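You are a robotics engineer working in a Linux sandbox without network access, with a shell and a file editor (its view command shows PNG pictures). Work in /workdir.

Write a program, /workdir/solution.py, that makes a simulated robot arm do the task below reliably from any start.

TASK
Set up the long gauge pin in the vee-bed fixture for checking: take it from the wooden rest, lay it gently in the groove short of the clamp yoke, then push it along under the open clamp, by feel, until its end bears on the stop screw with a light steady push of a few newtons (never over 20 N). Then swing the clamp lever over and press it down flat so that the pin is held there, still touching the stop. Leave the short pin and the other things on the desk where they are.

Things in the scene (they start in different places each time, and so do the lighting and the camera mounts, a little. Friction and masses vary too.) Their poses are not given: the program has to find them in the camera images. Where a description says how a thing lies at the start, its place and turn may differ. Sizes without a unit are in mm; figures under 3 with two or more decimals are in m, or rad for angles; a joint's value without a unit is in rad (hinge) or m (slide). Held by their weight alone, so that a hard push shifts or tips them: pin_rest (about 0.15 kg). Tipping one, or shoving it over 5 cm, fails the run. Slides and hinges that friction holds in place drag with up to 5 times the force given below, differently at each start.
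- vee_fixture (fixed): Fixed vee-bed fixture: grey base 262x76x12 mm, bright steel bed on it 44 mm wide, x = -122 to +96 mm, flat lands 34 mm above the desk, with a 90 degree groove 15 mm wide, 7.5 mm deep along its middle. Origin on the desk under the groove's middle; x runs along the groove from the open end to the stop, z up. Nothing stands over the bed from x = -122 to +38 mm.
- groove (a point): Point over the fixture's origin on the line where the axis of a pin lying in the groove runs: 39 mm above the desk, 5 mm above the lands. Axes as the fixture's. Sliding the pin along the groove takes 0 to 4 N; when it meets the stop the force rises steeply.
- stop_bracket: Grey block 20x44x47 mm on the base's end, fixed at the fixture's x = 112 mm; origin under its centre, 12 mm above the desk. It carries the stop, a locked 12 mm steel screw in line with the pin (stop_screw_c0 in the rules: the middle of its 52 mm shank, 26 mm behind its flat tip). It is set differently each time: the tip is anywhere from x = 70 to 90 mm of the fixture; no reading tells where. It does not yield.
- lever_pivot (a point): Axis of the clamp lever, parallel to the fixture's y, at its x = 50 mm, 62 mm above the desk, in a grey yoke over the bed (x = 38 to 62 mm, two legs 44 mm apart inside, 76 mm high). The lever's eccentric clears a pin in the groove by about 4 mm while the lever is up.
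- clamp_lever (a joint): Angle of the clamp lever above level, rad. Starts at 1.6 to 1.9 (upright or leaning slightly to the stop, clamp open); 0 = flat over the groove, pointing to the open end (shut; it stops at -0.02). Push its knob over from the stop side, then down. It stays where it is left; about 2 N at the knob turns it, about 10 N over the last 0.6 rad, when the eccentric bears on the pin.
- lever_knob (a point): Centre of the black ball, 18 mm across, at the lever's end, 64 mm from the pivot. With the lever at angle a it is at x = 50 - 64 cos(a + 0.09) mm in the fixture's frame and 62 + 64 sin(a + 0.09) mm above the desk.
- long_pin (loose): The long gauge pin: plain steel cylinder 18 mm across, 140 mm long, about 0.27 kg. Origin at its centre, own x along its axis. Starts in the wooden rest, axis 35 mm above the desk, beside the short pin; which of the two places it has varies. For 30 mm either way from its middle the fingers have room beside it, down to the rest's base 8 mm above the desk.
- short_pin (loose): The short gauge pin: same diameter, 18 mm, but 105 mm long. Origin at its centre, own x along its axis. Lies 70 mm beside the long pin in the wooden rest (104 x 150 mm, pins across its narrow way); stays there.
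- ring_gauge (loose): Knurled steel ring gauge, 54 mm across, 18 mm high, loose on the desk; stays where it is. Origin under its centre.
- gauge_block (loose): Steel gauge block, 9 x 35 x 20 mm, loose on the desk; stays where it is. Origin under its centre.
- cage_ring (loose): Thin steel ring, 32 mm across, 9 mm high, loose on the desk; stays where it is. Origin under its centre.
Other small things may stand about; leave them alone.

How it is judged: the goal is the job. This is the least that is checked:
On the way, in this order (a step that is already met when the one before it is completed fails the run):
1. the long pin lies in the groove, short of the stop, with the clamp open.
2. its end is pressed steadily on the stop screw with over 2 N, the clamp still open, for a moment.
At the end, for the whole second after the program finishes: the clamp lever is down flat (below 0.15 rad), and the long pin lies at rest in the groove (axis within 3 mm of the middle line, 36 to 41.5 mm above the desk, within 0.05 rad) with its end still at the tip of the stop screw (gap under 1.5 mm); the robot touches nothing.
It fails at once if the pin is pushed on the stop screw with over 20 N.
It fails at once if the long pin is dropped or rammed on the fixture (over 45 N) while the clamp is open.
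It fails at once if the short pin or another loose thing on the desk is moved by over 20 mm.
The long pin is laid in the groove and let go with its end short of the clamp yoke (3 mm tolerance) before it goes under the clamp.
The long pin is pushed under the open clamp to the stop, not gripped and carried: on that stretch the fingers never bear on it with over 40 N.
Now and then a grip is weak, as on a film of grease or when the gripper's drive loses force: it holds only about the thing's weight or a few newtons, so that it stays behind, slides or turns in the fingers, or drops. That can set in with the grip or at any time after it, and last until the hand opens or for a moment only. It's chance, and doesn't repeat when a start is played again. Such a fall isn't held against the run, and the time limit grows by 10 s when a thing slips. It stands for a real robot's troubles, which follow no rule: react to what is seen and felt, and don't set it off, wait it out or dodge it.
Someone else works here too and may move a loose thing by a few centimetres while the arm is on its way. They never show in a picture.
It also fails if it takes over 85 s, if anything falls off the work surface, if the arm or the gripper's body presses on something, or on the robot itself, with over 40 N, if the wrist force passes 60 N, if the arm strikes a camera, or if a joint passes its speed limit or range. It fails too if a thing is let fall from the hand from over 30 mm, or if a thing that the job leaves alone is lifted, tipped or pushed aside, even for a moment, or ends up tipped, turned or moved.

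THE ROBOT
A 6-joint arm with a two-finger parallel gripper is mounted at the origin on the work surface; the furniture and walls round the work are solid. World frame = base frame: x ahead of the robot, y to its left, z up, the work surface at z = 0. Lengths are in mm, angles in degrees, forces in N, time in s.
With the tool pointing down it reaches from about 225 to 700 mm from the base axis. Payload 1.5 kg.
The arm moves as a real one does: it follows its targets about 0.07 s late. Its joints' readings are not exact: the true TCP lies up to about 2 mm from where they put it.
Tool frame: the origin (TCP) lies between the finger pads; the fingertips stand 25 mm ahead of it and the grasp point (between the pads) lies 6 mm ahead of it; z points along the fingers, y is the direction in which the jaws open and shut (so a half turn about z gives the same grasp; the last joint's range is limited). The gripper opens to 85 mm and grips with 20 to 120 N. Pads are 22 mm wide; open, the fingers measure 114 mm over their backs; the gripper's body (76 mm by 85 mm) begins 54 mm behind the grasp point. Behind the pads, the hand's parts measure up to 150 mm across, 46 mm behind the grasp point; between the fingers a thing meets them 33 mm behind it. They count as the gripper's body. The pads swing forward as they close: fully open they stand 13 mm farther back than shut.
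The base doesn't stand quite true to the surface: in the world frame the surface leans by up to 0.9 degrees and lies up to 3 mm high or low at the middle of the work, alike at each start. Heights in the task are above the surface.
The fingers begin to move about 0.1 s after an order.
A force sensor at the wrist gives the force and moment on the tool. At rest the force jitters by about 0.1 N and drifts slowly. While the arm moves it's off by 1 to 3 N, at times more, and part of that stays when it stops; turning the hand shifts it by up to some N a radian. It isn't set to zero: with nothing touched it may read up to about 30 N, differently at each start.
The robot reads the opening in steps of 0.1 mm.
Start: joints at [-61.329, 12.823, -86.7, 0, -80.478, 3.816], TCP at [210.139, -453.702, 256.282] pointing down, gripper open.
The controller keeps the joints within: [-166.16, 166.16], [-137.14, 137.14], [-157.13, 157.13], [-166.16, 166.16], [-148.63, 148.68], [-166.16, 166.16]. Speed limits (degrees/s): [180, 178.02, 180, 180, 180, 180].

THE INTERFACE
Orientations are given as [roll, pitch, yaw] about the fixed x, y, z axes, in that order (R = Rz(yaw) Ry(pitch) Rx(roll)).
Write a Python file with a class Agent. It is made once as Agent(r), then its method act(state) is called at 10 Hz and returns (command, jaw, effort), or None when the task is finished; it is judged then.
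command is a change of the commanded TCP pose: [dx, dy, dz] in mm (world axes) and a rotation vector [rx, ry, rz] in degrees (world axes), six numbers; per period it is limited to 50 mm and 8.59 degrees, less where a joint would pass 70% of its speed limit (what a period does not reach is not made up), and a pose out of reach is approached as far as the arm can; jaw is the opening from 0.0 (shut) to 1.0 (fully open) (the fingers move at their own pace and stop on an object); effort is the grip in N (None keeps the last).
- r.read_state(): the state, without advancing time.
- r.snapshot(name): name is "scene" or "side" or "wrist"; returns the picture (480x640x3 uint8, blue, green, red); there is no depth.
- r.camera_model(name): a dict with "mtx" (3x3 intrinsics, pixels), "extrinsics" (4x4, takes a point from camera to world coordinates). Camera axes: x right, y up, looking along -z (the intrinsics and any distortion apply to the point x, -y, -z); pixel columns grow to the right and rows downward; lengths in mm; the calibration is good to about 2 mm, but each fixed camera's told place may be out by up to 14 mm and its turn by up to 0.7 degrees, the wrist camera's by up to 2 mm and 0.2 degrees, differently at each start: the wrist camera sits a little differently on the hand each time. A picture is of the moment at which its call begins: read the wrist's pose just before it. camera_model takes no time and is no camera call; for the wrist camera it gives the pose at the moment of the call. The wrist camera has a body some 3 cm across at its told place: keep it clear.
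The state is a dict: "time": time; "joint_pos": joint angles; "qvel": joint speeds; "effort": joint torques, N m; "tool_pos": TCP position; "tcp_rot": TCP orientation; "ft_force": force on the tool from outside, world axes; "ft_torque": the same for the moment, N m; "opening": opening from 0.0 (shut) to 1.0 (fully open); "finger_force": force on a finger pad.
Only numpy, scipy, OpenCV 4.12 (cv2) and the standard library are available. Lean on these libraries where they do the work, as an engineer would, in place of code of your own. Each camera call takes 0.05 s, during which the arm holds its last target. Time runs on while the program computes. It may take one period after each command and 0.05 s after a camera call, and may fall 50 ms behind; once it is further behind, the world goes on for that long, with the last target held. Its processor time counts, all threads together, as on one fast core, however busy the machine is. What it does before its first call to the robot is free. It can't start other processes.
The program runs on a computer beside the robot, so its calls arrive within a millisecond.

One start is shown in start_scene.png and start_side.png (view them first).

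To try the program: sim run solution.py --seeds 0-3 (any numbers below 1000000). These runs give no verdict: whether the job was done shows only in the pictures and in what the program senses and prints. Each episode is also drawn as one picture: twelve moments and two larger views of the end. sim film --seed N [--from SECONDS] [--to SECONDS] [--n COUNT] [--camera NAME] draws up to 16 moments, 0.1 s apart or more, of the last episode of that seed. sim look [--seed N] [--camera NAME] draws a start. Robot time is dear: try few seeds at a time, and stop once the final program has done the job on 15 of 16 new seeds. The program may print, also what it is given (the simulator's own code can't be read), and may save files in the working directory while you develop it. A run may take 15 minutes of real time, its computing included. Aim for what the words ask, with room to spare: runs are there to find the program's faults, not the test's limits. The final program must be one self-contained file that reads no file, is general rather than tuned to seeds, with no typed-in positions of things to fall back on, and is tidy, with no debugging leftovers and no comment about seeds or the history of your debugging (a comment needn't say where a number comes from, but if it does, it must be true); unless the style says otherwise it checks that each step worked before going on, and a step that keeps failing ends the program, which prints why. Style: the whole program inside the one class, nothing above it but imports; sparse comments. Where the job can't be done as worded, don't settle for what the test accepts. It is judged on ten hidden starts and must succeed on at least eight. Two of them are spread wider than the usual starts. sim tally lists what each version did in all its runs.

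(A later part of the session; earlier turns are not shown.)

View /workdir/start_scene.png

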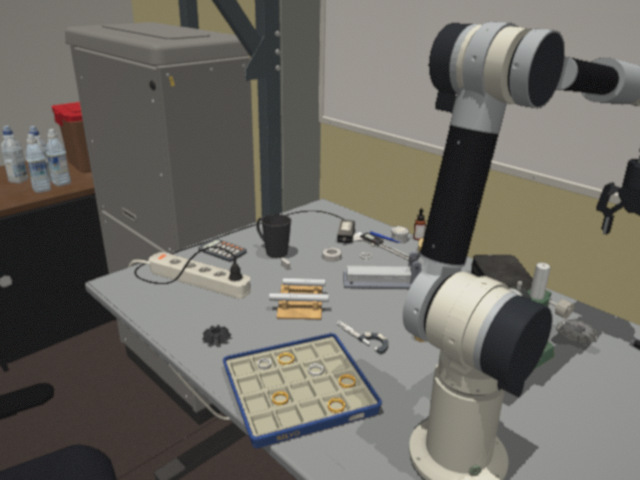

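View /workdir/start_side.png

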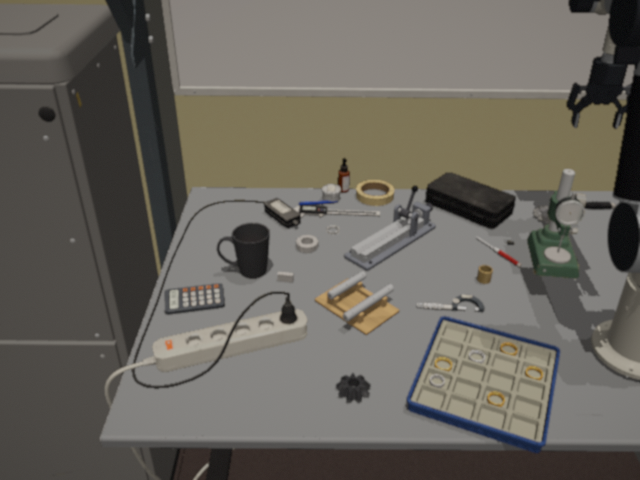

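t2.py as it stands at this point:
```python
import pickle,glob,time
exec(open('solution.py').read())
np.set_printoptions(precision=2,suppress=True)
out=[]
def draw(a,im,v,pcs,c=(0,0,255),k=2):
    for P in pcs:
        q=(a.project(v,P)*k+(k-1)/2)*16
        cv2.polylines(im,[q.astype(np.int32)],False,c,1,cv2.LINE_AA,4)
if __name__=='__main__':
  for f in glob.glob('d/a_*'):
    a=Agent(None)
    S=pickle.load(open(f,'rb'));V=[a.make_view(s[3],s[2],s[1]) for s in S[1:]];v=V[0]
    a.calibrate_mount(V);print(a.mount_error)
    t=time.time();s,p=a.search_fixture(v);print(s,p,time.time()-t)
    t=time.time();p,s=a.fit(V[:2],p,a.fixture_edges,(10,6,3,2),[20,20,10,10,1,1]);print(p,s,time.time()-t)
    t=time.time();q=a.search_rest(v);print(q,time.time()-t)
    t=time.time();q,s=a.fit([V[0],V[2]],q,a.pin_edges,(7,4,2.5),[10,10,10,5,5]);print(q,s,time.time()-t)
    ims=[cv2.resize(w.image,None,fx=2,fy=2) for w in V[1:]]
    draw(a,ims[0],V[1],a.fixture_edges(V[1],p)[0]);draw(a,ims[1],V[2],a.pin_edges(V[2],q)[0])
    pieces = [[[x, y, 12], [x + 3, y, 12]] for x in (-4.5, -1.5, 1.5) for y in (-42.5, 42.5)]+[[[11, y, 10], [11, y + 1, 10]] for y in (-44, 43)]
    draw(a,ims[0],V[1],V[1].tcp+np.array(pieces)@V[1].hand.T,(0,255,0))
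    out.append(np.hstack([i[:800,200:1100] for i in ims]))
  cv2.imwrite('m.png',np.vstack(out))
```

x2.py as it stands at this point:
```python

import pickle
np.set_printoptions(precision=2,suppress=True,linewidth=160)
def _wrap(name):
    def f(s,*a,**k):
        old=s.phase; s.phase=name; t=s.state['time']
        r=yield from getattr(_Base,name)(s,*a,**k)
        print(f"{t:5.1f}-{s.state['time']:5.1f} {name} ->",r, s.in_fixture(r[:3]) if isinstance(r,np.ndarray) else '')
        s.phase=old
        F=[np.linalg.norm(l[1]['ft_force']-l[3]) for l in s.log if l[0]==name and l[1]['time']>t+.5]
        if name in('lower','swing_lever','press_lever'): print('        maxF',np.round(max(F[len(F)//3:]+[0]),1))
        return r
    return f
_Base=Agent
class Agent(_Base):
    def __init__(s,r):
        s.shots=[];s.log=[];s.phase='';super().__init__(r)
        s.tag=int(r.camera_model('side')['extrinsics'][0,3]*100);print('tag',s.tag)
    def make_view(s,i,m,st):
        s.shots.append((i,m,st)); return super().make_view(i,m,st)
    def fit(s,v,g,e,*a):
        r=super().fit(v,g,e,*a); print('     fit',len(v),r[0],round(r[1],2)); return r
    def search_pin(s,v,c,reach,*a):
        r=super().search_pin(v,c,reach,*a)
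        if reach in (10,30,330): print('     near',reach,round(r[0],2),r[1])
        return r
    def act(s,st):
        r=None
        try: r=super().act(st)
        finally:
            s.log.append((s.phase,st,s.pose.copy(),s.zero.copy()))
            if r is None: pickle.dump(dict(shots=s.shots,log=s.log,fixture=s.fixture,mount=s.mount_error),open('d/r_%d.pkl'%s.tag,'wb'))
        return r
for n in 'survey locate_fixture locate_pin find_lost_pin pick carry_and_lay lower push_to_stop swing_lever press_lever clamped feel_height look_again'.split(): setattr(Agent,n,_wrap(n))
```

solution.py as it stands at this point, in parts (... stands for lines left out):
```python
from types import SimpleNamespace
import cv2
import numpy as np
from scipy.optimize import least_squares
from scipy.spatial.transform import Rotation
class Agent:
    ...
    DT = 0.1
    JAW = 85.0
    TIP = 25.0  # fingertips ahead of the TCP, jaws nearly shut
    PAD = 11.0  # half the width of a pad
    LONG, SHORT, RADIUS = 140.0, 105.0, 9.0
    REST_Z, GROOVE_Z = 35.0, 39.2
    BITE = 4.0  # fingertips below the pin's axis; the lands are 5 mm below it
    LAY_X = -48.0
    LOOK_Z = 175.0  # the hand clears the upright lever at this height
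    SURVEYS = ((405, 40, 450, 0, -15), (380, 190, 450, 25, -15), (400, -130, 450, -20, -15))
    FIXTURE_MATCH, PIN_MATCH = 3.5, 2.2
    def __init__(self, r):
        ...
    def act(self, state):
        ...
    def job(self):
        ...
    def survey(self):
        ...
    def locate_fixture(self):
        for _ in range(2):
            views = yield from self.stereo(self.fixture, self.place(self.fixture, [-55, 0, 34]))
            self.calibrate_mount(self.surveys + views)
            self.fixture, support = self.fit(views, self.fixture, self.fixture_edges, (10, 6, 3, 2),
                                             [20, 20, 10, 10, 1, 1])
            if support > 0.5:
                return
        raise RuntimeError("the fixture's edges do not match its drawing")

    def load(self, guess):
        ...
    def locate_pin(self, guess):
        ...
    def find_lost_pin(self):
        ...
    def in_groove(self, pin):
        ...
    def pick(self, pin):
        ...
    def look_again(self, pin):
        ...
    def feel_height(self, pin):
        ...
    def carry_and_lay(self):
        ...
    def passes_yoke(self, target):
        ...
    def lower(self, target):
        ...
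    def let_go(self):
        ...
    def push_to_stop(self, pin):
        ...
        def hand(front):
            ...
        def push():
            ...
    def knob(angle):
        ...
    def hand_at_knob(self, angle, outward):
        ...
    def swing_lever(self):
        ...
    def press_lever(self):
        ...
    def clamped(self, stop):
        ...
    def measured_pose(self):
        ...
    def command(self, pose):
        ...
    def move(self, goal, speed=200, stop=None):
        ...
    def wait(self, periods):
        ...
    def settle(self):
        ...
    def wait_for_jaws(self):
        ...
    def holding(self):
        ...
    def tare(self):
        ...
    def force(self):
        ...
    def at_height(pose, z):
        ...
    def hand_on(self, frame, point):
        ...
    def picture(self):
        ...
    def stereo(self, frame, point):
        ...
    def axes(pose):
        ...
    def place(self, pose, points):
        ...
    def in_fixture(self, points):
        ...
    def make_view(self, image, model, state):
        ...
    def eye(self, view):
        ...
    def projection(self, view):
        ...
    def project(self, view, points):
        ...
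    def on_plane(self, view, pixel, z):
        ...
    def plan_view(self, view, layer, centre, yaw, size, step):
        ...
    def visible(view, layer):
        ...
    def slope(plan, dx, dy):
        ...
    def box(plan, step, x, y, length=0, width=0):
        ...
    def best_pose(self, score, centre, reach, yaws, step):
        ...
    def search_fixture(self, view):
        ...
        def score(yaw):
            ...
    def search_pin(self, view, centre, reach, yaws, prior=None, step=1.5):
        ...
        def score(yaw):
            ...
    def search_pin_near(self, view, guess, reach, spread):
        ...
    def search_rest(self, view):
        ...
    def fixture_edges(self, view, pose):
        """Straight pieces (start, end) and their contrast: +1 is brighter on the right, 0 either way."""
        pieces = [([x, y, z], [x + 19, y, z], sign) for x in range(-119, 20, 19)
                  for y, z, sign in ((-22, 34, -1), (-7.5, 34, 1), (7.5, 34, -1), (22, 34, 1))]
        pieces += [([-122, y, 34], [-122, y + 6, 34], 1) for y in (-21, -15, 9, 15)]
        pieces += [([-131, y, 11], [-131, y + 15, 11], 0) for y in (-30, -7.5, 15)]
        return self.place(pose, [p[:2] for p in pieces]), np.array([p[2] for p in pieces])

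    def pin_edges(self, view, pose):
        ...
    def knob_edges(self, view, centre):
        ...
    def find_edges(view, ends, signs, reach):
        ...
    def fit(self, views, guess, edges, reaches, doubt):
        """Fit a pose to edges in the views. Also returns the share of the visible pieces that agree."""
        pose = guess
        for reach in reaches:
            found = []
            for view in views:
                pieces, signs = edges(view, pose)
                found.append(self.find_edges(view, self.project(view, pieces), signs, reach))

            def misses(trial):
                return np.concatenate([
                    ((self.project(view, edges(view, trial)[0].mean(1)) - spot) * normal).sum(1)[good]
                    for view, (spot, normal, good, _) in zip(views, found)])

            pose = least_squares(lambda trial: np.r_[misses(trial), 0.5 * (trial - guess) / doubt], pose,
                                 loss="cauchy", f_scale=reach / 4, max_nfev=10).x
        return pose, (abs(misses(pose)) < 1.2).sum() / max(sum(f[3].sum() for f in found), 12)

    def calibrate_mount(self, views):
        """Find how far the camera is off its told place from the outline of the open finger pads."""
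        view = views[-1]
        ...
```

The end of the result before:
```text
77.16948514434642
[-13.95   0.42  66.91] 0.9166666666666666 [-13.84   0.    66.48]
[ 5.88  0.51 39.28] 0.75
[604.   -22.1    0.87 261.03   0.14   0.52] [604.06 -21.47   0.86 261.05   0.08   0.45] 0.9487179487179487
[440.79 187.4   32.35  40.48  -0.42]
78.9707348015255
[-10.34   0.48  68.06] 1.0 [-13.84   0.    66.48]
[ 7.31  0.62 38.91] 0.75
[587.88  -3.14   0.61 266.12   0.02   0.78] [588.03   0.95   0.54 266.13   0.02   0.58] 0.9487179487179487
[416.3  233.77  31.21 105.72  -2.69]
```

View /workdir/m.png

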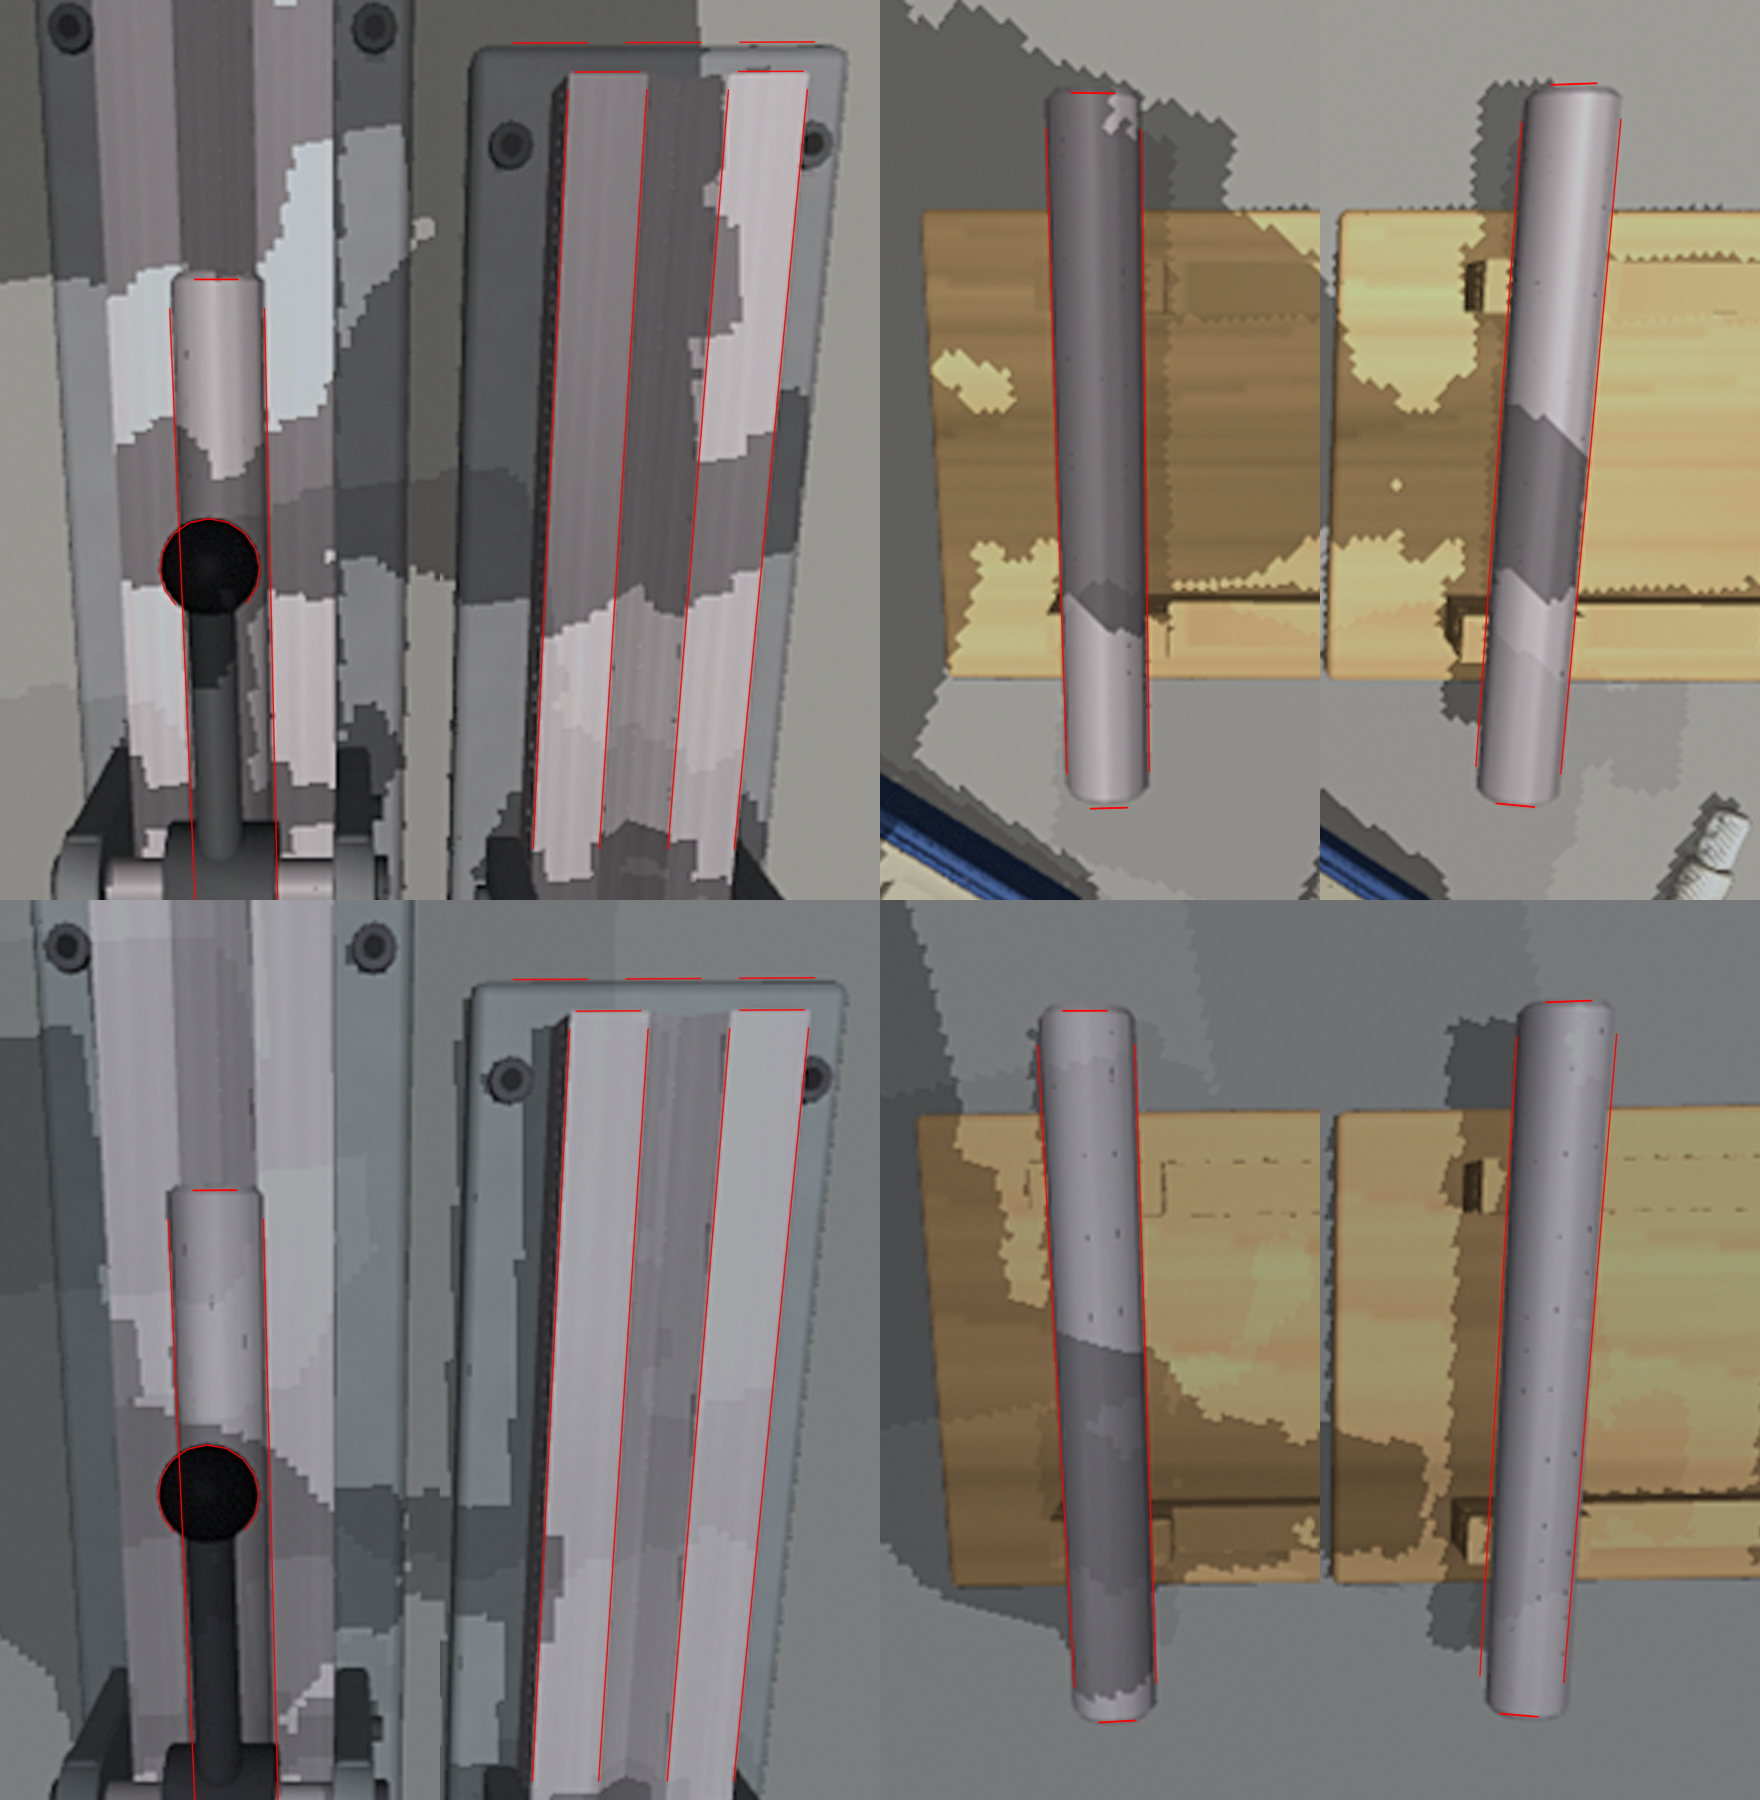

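```bash
cd /workdir; python3 - <<'E'
s=open('solution.py').read()
def rep(a,b):
    global s
    assert a in s,a
    s=s.replace(a,b)
rep('''pose = least_squares(lambda trial: np.r_[misses(trial), 0.5 * (trial - guess) / doubt], pose,
                                 loss="cauchy", f_scale=reach / 4, max_nfev=10).x''','''pose = pose + least_squares(lambda d: np.r_[misses(pose + d), 0.5 * (pose + d - guess) / doubt], 0 * pose,
                                        x_scale="jac", loss="soft_l1", f_scale=0.4, ftol=1e-3, max_nfev=30).x''')
rep('''            self.fixture, support = self.fit(views, self.fixture, self.fixture_edges, (10, 6, 3, 2),
                                             [20, 20, 10, 10, 1, 1])
''','''            rough, _ = self.fit(views, self.fixture, self.fixture_edges, (10, 6), [20, 20, 10, 10, 1, 1])
            # The ends of bed and base look alike, so try several starts along the groove.
            self.fixture, support = max(
                (self.fit(views, np.r_[self.place(rough, [x, 0, 0]), rough[3:]], self.fixture_edges, (4, 2.5),
                          [20, 20, 10, 10, 1, 1]) for x in (0, -4, 4, -8, 8)), key=lambda f: f[1])
''')
rep("[-131, y, 11], [-131, y + 15, 11]","[-130.5, y, 11], [-130.5, y + 15, 11]")
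open('solution.py','w').write(s)
E
cat > t6.py <<'E'
from t2 import *
class A(Agent):
    def fit(s,*a):
        t=time.time();r=super().fit(*a);print('   ',r[0],round(r[1],2),round(time.time()-t,2));return r
def run(g):
    try: next(g)
    except StopIteration as e: return e.value
for tag in ('r_9469','r_6980','b_7672'):
    D=pickle.load(open(f'd/{tag}.pkl','rb'));a=A(None);V=[a.make_view(*s) for s in (D['shots'] if tag[0]=='r' else D)]
    a.surveys=V[:1];a.fixture=a.search_fixture(V[0])[1];g=a.search_rest(V[0])
    def st(*_):
        return W
        yield
    a.stereo=st
    W=V[1:3];run(a.locate_fixture());print(a.fixture)
    W=V[3:5];print(run(a.locate_pin(g)))
E
python3 t6.py
```

```text
    [-1.3  -0.05  1.43] 0.67 0.03
    [604.01 -21.67   0.89 261.04   0.04   0.43] 0.99 0.11
    [604.03 -21.68   0.88 261.04   0.09   0.48] 1.0 0.06
    [604.54 -18.73   0.94 261.02   0.09   0.56] 0.91 0.07
    [603.18 -26.7    0.89 261.03   0.05   0.38] 0.88 0.08
    [605.28 -13.76   0.87 261.03   0.03   0.53] 0.89 0.06
    [603.22 -27.07   0.98 261.04  -0.01   0.54] 0.85 0.11
[604.03 -21.68   0.88 261.04   0.09   0.48]
    [440.9  187.49  32.1   40.53  -0.91] 0.96 0.23
    [440.99 187.58  32.21  40.45  -0.  ] 0.96 0.05
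[440.99 187.58  32.21  40.45  -0.  ]
    [ 0.12 -0.16  3.66] 0.67 0.03
    [587.77  -2.62   0.54 266.13   0.02   0.53] 0.97 0.09
    [587.87  -2.69   0.59 266.14   0.05   0.67] 0.99 0.06
    [588.13   1.12   0.52 266.14   0.13   0.71] 0.9 0.05
    [587.53  -8.49   0.63 266.12  -0.01   0.82] 0.87 0.07
    [588.53   5.36   0.62 266.15  -0.07   0.86] 0.82 0.06
    [587.36  -8.48   0.61 266.12   0.02   0.54] 0.87 0.07
[587.87  -2.69   0.59 266.14   0.05   0.67]
    [416.38 233.83  31.15 105.71  -2.14] 0.83 0.17
    [416.42 233.91  31.35 105.71  -0.  ] 0.81 0.03
[416.42 233.91  31.35 105.71  -0.  ]
    [-0.43  0.41  0.69] 0.67 0.02
    [599.03 -90.12   2.13 253.56  -0.62   0.97] 0.87 0.13
    [599.1  -89.38   1.56 253.59   0.05   0.63] 0.92 0.1
    [600.04 -86.45   1.59 253.6    0.04   0.75] 0.83 0.09
    [598.08 -93.34   1.48 253.62   0.09   0.83] 0.99 0.08
    [601.34 -82.45   1.66 253.59  -0.1    0.94] 0.81 0.07
    [596.49 -98.8    1.6  253.61  -0.02   0.88] 0.83 0.09
[598.08 -93.34   1.48 253.62   0.09   0.83]
    [479.43 318.72  31.26  87.03  -0.15] 0.92 0.26
    [479.41 318.68  31.18  87.02  -0.  ] 0.92 0.05
[479.41 318.68  31.18  87.02  -0.  ]
```

```bash
cd /workdir; sed -i "s/r=super().fit(v,g,e,\*a); print('     fit',len(v),r\[0\],round(r\[1\],2)); return r/r=super().fit(v,g,e,*a); s.phase=='locate_fixture' or print('     fit',len(v),r[0],round(r[1],2)); return r/" x2.py; cat solution.py x2.py > dev.py; sim run dev.py --seeds 7-10
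```

```text
seed 7: ran (42.53 s, 2.03 s of it while the program computed)
  peaks (forces smoothed over 0.04 s; joint_speed as a share of its limit): {'wrist_N': 8.2, 'joint_speed': 0.59}
  printed:
    tag 7026
         near 10 4.02 [501.29 194.04  35.    93.24   0.  ]
      0.0-  2.6 survey -> [501.29 194.04  35.    93.24   0.  ] [-270.86 -131.91   35.  ]
      2.6-  5.7 locate_fixture -> None 
         near 10 2.57 [500.16 187.97  35.    92.24   0.  ]
         near 10 3.31 [501.63 188.05  35.    93.24   0.  ]
         fit 2 [501.17 187.68  32.79  93.1   -0.48] 0.94
         fit 2 [501.18 187.76  32.71  93.07  -0.  ] 0.96
      5.7-  8.3 locate_pin -> [501.18 187.76  32.71  93.07  -0.  ] [-272.98 -127.72   32.2 ]
         near 30 2.82 [501.34 184.76  32.71  93.07   0.  ]
         fit 1 [501.08 187.85  32.71  93.04   0.  ] 1.0
      9.2-  9.5 look_again -> [501.08 187.85  32.71  93.04   0.  ] [-273.06 -127.82   32.21]
      9.5- 12.2 feel_height -> [501.08 187.85  33.44  93.04   0.  ] [-273.06 -127.82   32.94]
         near 30 0.49 [502.66 186.44  33.44  93.04   0.  ]
         fit 1 [501.11 188.18  33.43  92.87   0.  ] 1.0
     14.4- 14.7 look_again -> [501.11 188.18  33.43  92.87   0.  ] [-273.39 -127.85   32.93]
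      8.3- 15.2 pick -> True 
     20.0- 22.0 lower -> None 
            maxF 2.0
     15.2- 23.0 carry_and_lay -> [583.37 -57.44  40.54  79.01   0.  ] [-47.97  -0.21  39.13]
         near 10 3.35 [583.66 -55.96  40.54  79.01   0.  ]
         near 10 2.19 [571.88 -53.68  40.54  79.01   0.  ]
     23.0- 25.1 locate_pin -> None 
         near 10 1.67 [425.38 211.43  35.    97.31   0.  ]
         near 330 4.97 [588.88 -61.28  20.    78.     0.  ]
         near 10 2.73 [590.82 -60.16  20.    79.     0.  ]
         near 10 1.89 [579.12 -63.81  20.    77.     0.  ]
     27.0- 30.3 locate_pin -> None 
         near 10 1.43 [433.83 170.86  35.    98.25   0.  ]
         near 330 3.32 [323.92 278.91  20.    96.     0.  ]
         near 10 2.21 [324.08 277.42  20.    95.     0.  ]
         near 10 2.56 [320.94 278.59  20.    96.     0.  ]
         near 10 2.2 [323.6  273.62  10.83  94.5    0.  ]
         near 10 2.82 [324.27 279.76  10.83  97.5    0.  ]
     32.4- 35.2 locate_pin -> None 
         near 10 0.86 [425.24 212.89  35.    99.32   0.  ]
         near 330 3.9 [590.96 -49.34  20.    78.     0.  ]
         near 10 2.17 [584.69 -57.21  20.    78.     0.  ]
         near 10 3.69 [572.86 -62.36  20.    79.     0.  ]
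     37.8- 41.1 locate_pin -> None 
    Giving up at 41.1 s: the long pin is lost
seed 8: ran (67.6 s, 1.15 s of it while the program computed)
  peaks (forces smoothed over 0.04 s; joint_speed as a share of its limit): {'wrist_N': 18.58, 'joint_speed': 0.49}
  printed:
    tag 9656
         near 10 3.94 [489.1  177.33  35.    62.62   0.  ]
      0.0-  2.6 survey -> [489.1  177.33  35.    62.62   0.  ] [-285.63 -154.35   35.  ]
      2.6-  5.9 locate_fixture -> None 
         near 10 3.69 [487.03 173.34  35.    62.62   0.  ]
         near 10 3.41 [489.   170.63  35.    62.62   0.  ]
         near 10 3.4 [489.88 173.88  43.25  62.62   0.  ]
         near 10 3.0 [486.48 170.58  43.25  62.62   0.  ]
         fit 2 [488.26 171.88  32.31  62.91  -1.79] 0.96
         fit 2 [488.31 171.97  32.19  62.76  -0.  ] 0.88
      5.9-  8.7 locate_pin -> [488.31 171.97  32.19  62.76  -0.  ] [-280.91 -153.89   31.75]
         near 30 3.34 [488.96 169.95  32.19  62.76   0.  ]
         fit 1 [488.   171.46  32.19  62.57  -0.  ] 1.0
      9.6-  9.9 look_again -> [488.   171.46  32.19  62.57  -0.  ] [-280.33 -154.06   31.75]
      9.9- 12.4 feel_height -> [488.   171.46  33.56  62.57  -0.  ] [-280.34 -154.05   33.13]
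         near 30 0.77 [487.95 168.11  33.56  62.57   0.  ]
         fit 1 [487.95 171.04  33.56  62.46  -0.  ] 1.0
     14.7- 15.0 look_again -> [487.95 171.04  33.56  62.46  -0.  ] [-279.91 -153.99   33.12]
      8.7- 15.5 pick -> True 
    The pin slipped out of the fingers.
     15.5- 17.5 carry_and_lay -> [487.   170.33  41.1   62.56   0.  ] [-279.   -154.63   40.67]
         near 10 3.42 [488.38 172.99  41.1   62.56   0.  ]
         near 10 2.41 [487.   170.33  41.1   63.56   0.  ]
         fit 2 [487.47 171.76  32.16  62.61  -0.94] 0.9
         fit 2 [487.49 171.78  32.49  62.65  -0.  ] 0.88
     17.5- 19.6 locate_pin -> [487.49 171.78  32.49  62.65  -0.  ] [-280.51 -154.63   32.06]
         near 30 3.05 [486.11 169.11  32.49  62.65   0.  ]
         fit 1 [487.11 171.07  32.49  62.51   0.  ] 1.0
     20.4- 20.7 look_again -> [487.11 171.07  32.49  62.51   0.  ] [-279.73 -154.82   32.07]
     20.7- 23.2 feel_height -> [487.11 171.07  33.58  62.51   0.  ] [-279.73 -154.81   33.16]
         near 30 0.72 [487.06 167.72  33.58  62.51   0.  ]
         fit 1 [487.08 170.82  33.58  62.45   0.  ] 1.0
     24.8- 25.1 look_again -> [487.08 170.82  33.58  62.45   0.  ] [-279.48 -154.77   33.16]
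     19.6- 25.5 pick -> True 
     29.5- 31.3 lower -> None 
            maxF 2.2
     25.5- 32.3 carry_and_lay -> [577.87 -92.18  41.1   75.37   0.  ] [-47.96  -0.4   39.12]
         near 10 3.31 [577.88 -92.15  41.1   76.37   0.  ]
         near 10 3.24 [579.32 -92.56  41.1   75.37   0.  ]
         fit 2 [578.56 -91.77  40.48  75.45  -0.69] 1.0
         fit 2 [578.49 -91.91  40.49  75.42  -0.  ] 0.88
     32.3- 34.5 locate_pin -> [578.49 -91.91  40.49  75.42  -0.  ] [-48.38   0.12  38.5 ]
     34.5- 50.0 push_to_stop -> 77.10756226482386 
     50.0- 59.2 swing_lever -> None 
            maxF 8.5
     59.2- 64.1 press_lever -> None 
            maxF 13.6
         fit 2 [ 565.25 -144.59   40.96  255.6     0.15] 0.79
         fit 2 [ 569.84 -125.11   68.7 ] 1.0
     64.1- 66.2 clamped -> True 
    Done at 66.2 s: the pin is clamped against the stop.
seed 9: ran (61.27 s, 0.92 s of it while the program computed)
  peaks (forces smoothed over 0.04 s; joint_speed as a share of its limit): {'wrist_N': 12.69, 'joint_speed': 0.44}
  printed:
    tag 8767
         near 10 3.47 [410.14 315.3   35.    95.16   0.  ]
      0.0-  2.6 survey -> [410.14 315.3   35.    95.16   0.  ] [-381.07  -73.35   35.  ]
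      2.6-  5.7 locate_fixture -> None 
         near 10 2.51 [407.69 309.05  35.    95.16   0.  ]
         near 10 3.13 [407.96 306.06  35.    95.16   0.  ]
         fit 2 [406.52 307.12  31.05  96.12   1.35] 0.86
         fit 2 [406.56 307.03  31.15  95.99   0.  ] 0.9
      5.7-  8.8 locate_pin -> [406.56 307.03  31.15  95.99   0.  ] [-373.74  -79.25   31.74]
         near 30 2.66 [408.05 307.18  31.15  95.99   0.  ]
         fit 1 [407.93 306.1   31.14  95.81   0.01] 0.92
      9.6-  9.9 look_again -> [407.93 306.1   31.14  95.81   0.01] [-372.6   -78.05   31.72]
      9.9- 12.6 feel_height -> [407.93 306.1   31.81  95.81   0.01] [-372.6   -78.05   32.39]
         near 30 0.76 [406.13 308.93  31.81  95.81   0.  ]
         fit 1 [408.21 306.37  31.8   95.72   0.01] 1.0
     14.8- 15.1 look_again -> [408.21 306.37  31.8   95.72   0.01] [-372.82  -77.73   32.39]
      8.8- 15.6 pick -> True 
     19.9- 21.6 lower -> None 
            maxF 2.6
     15.6- 22.6 carry_and_lay -> [537.81  -1.39  39.83 -80.64   0.  ] [-48.06   0.1   39.34]
         near 10 3.66 [539.05   0.34  39.83 -80.64   0.  ]
         near 10 2.97 [537.57   0.09  39.83 -80.64   0.  ]
         fit 2 [537.47  -0.35  38.76 -80.5   -1.16] 0.96
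         fit 2 [537.51  -0.55  38.71 -80.59  -0.  ] 0.9
     22.6- 24.7 locate_pin -> [537.51  -0.55  38.71 -80.59  -0.  ] [-48.94  -0.07  38.22]
     24.7- 43.7 push_to_stop -> 83.3998289195083 
     43.7- 52.8 swing_lever -> None 
            maxF 6.2
     52.8- 57.8 press_lever -> None 
            maxF 12.7
         fit 2 [548.24 -63.78  40.01 279.38  -0.17] 0.91
         fit 2 [543.44 -34.46  67.63] 1.0
     57.8- 59.9 clamped -> True 
    Done at 59.9 s: the pin is clamped against the stop.
seed 10: ran (83.83 s, 2.67 s of it while the program computed)
  peaks (forces smoothed over 0.04 s; joint_speed as a share of its limit): {'wrist_N': 57.41, 'joint_speed': 0.61}
  printed:
    tag 8434
         near 10 3.08 [548.12 196.26  35.   106.52   0.  ]
      0.0-  2.6 survey -> [548.12 196.26  35.   106.52   0.  ] [-301.25 -102.01   35.  ]
      2.6-  5.8 locate_fixture -> None 
         near 10 2.62 [548.39 190.05  35.   105.52   0.  ]
         near 10 3.2 [545.08 190.66  35.   105.52   0.  ]
         near 10 2.49 [544.85 189.4   43.29 105.52   0.  ]
         near 10 3.0 [545.89 191.25  43.29 105.52   0.  ]
         fit 2 [546.17 191.08  33.56 106.3   -0.3 ] 1.0
         fit 2 [546.16 191.09  33.41 106.3   -0.  ] 0.96
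      5.8-  8.5 locate_pin -> [546.16 191.09  33.41 106.3   -0.  ] [-298.25 -103.74   31.05]
         near 30 2.56 [548.09 179.16  33.41 106.3    0.  ]
         fit 1 [546.39 189.58  33.4  106.21  -0.01] 1.0
      9.5-  9.8 look_again -> [546.39 189.58  33.4  106.21  -0.01] [-296.84 -103.16   31.04]
      9.8- 12.6 feel_height -> [546.39 189.58  33.7  106.21  -0.01] [-296.84 -103.16   31.34]
         near 30 0.52 [549.27 190.42  33.7  106.21   0.  ]
         fit 1 [546.73 189.17  33.7  106.21  -0.01] 0.94
     14.8- 15.1 look_again -> [546.73 189.17  33.7  106.21  -0.01] [-296.52 -102.72   31.34]
      8.5- 15.6 pick -> True 
     20.3- 22.4 lower -> None 
            maxF 2.3
     15.6- 23.4 carry_and_lay -> [586.56 -76.8   40.97  76.07   0.  ] [-47.97  -0.05  39.13]
         near 10 3.37 [587.28 -73.89  40.97  76.07   0.  ]
         near 10 1.62 [554.61 -75.09  40.97  75.07   0.  ]
     23.4- 25.5 locate_pin -> None 
         near 10 1.14 [471.04 187.58  35.   110.61   0.  ]
         near 330 4.56 [269.53 115.1   20.     6.     0.  ]
         near 10 2.84 [211.66 106.    20.     6.     0.  ]
         near 10 2.49 [210.01 107.33  20.     6.     0.  ]
         fit 2 [212.94 105.31  21.69   6.19  -1.22] 0.52
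         fit 2 [214.52 105.45  22.02   6.29   0.  ] 0.5
     27.3- 30.5 locate_pin -> None 
         near 10 1.48 [486.8  153.25  35.   109.6    0.  ]
         near 330 3.32 [240.85 112.97  20.     6.     0.  ]
         near 10 2.53 [208.34 106.54  20.     7.     0.  ]
         near 10 2.84 [209.99 105.21  20.     6.     0.  ]
         fit 2 [206.57 103.99  22.12   6.38  -0.42] 0.54
         fit 2 [205.45 103.9   22.12   6.19  -0.  ] 0.54
     32.1- 35.3 locate_pin -> [205.45 103.9   22.12   6.19  -0.  ] [-131.59 -413.43   19.53]
     25.5- 35.3 find_lost_pin -> [205.45 103.9   22.12   6.19  -0.  ] [-131.59 -413.43   19.53]
         near 30 2.18 [211.25 106.04  22.12   6.19   0.  ]
         fit 1 [203.46 103.17  22.13   6.06   0.  ] 0.79
     36.0- 36.3 look_again -> [203.46 103.17  22.13   6.06   0.  ] [-130.41 -415.18   19.53]
     36.3- 40.8 feel_height -> [203.46 103.17  15.85   6.06   0.  ] [-130.4  -415.18   13.25]
    No clean grasp: looking for the pin again.
     35.3- 43.0 pick -> False 
         near 10 2.81 [214.39 104.87  22.12   6.19   0.  ]
         near 10 2.99 [211.09 107.53  22.12   6.19   0.  ]
         near 10 2.96 [216.58 106.11  12.7    7.19   0.  ]
         near 10 2.95 [207.81 103.55  12.7    6.19   0.  ]
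         near 10 2.85 [213.61 105.83  20.55   6.69   0.  ]
         near 10 2.59 [208.96 106.84  20.55   5.69   0.  ]
         fit 2 [210.19 104.22  22.68   6.22  -0.29] 0.44
         fit 2 [210.19 104.17  22.48   6.13  -0.  ] 0.44
     43.0- 45.1 locate_pin -> None 
         near 10 1.12 [471.56 186.19  35.   110.6    0.  ]
         near 330 5.16 [592.55 -79.71  20.    75.     0.  ]
         near 10 2.48 [591.36 -84.06  20.    76.     0.  ]
         near 10 2.82 [583.96 -71.2   20.    75.     0.  ]
         near 10 2.34 [584.65 -75.97  50.07  76.5    0.  ]
         near 10 3.6 [587.9  -75.26  50.07  75.5    0.  ]
         near 10 2.37 [586.3  -77.09  41.95  77.     0.  ]
         near 10 3.49 [587.02 -74.18  41.95  75.     0.  ]
         fit 2 [587.25 -74.64  41.03  76.07  -0.38] 0.96
         fit 2 [587.35 -74.28  40.63  76.06  -0.  ] 0.92
     47.1- 50.4 locate_pin -> [587.35 -74.28  40.63  76.06  -0.  ] [-50.6    0.11  38.78]
     45.1- 50.4 find_lost_pin -> [587.35 -74.28  40.63  76.06  -0.  ] [-50.6    0.11  38.78]
     50.4- 66.1 push_to_stop -> 77.91381170759037 
     66.1- 75.3 swing_lever -> None 
            maxF 9.9
     75.3- 80.3 press_lever -> None 
            maxF 13.6
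         fit 2 [ 574.17 -129.21   41.69  256.36    0.09] 0.88
         fit 2 [ 578.63 -109.68   68.87] 1.0
     80.3- 82.5 clamped -> True 
    Done at 82.5 s: the pin is clamped against the stop.
seed 7 drawn, picture: /workdir/pics/film_16_7.png
seed 8 drawn, picture: /workdir/pics/film_16_8.png
seed 9 drawn, picture: /workdir/pics/film_16_9.png
seed 10 drawn, picture: /workdir/pics/film_16_10.png
4 run
```

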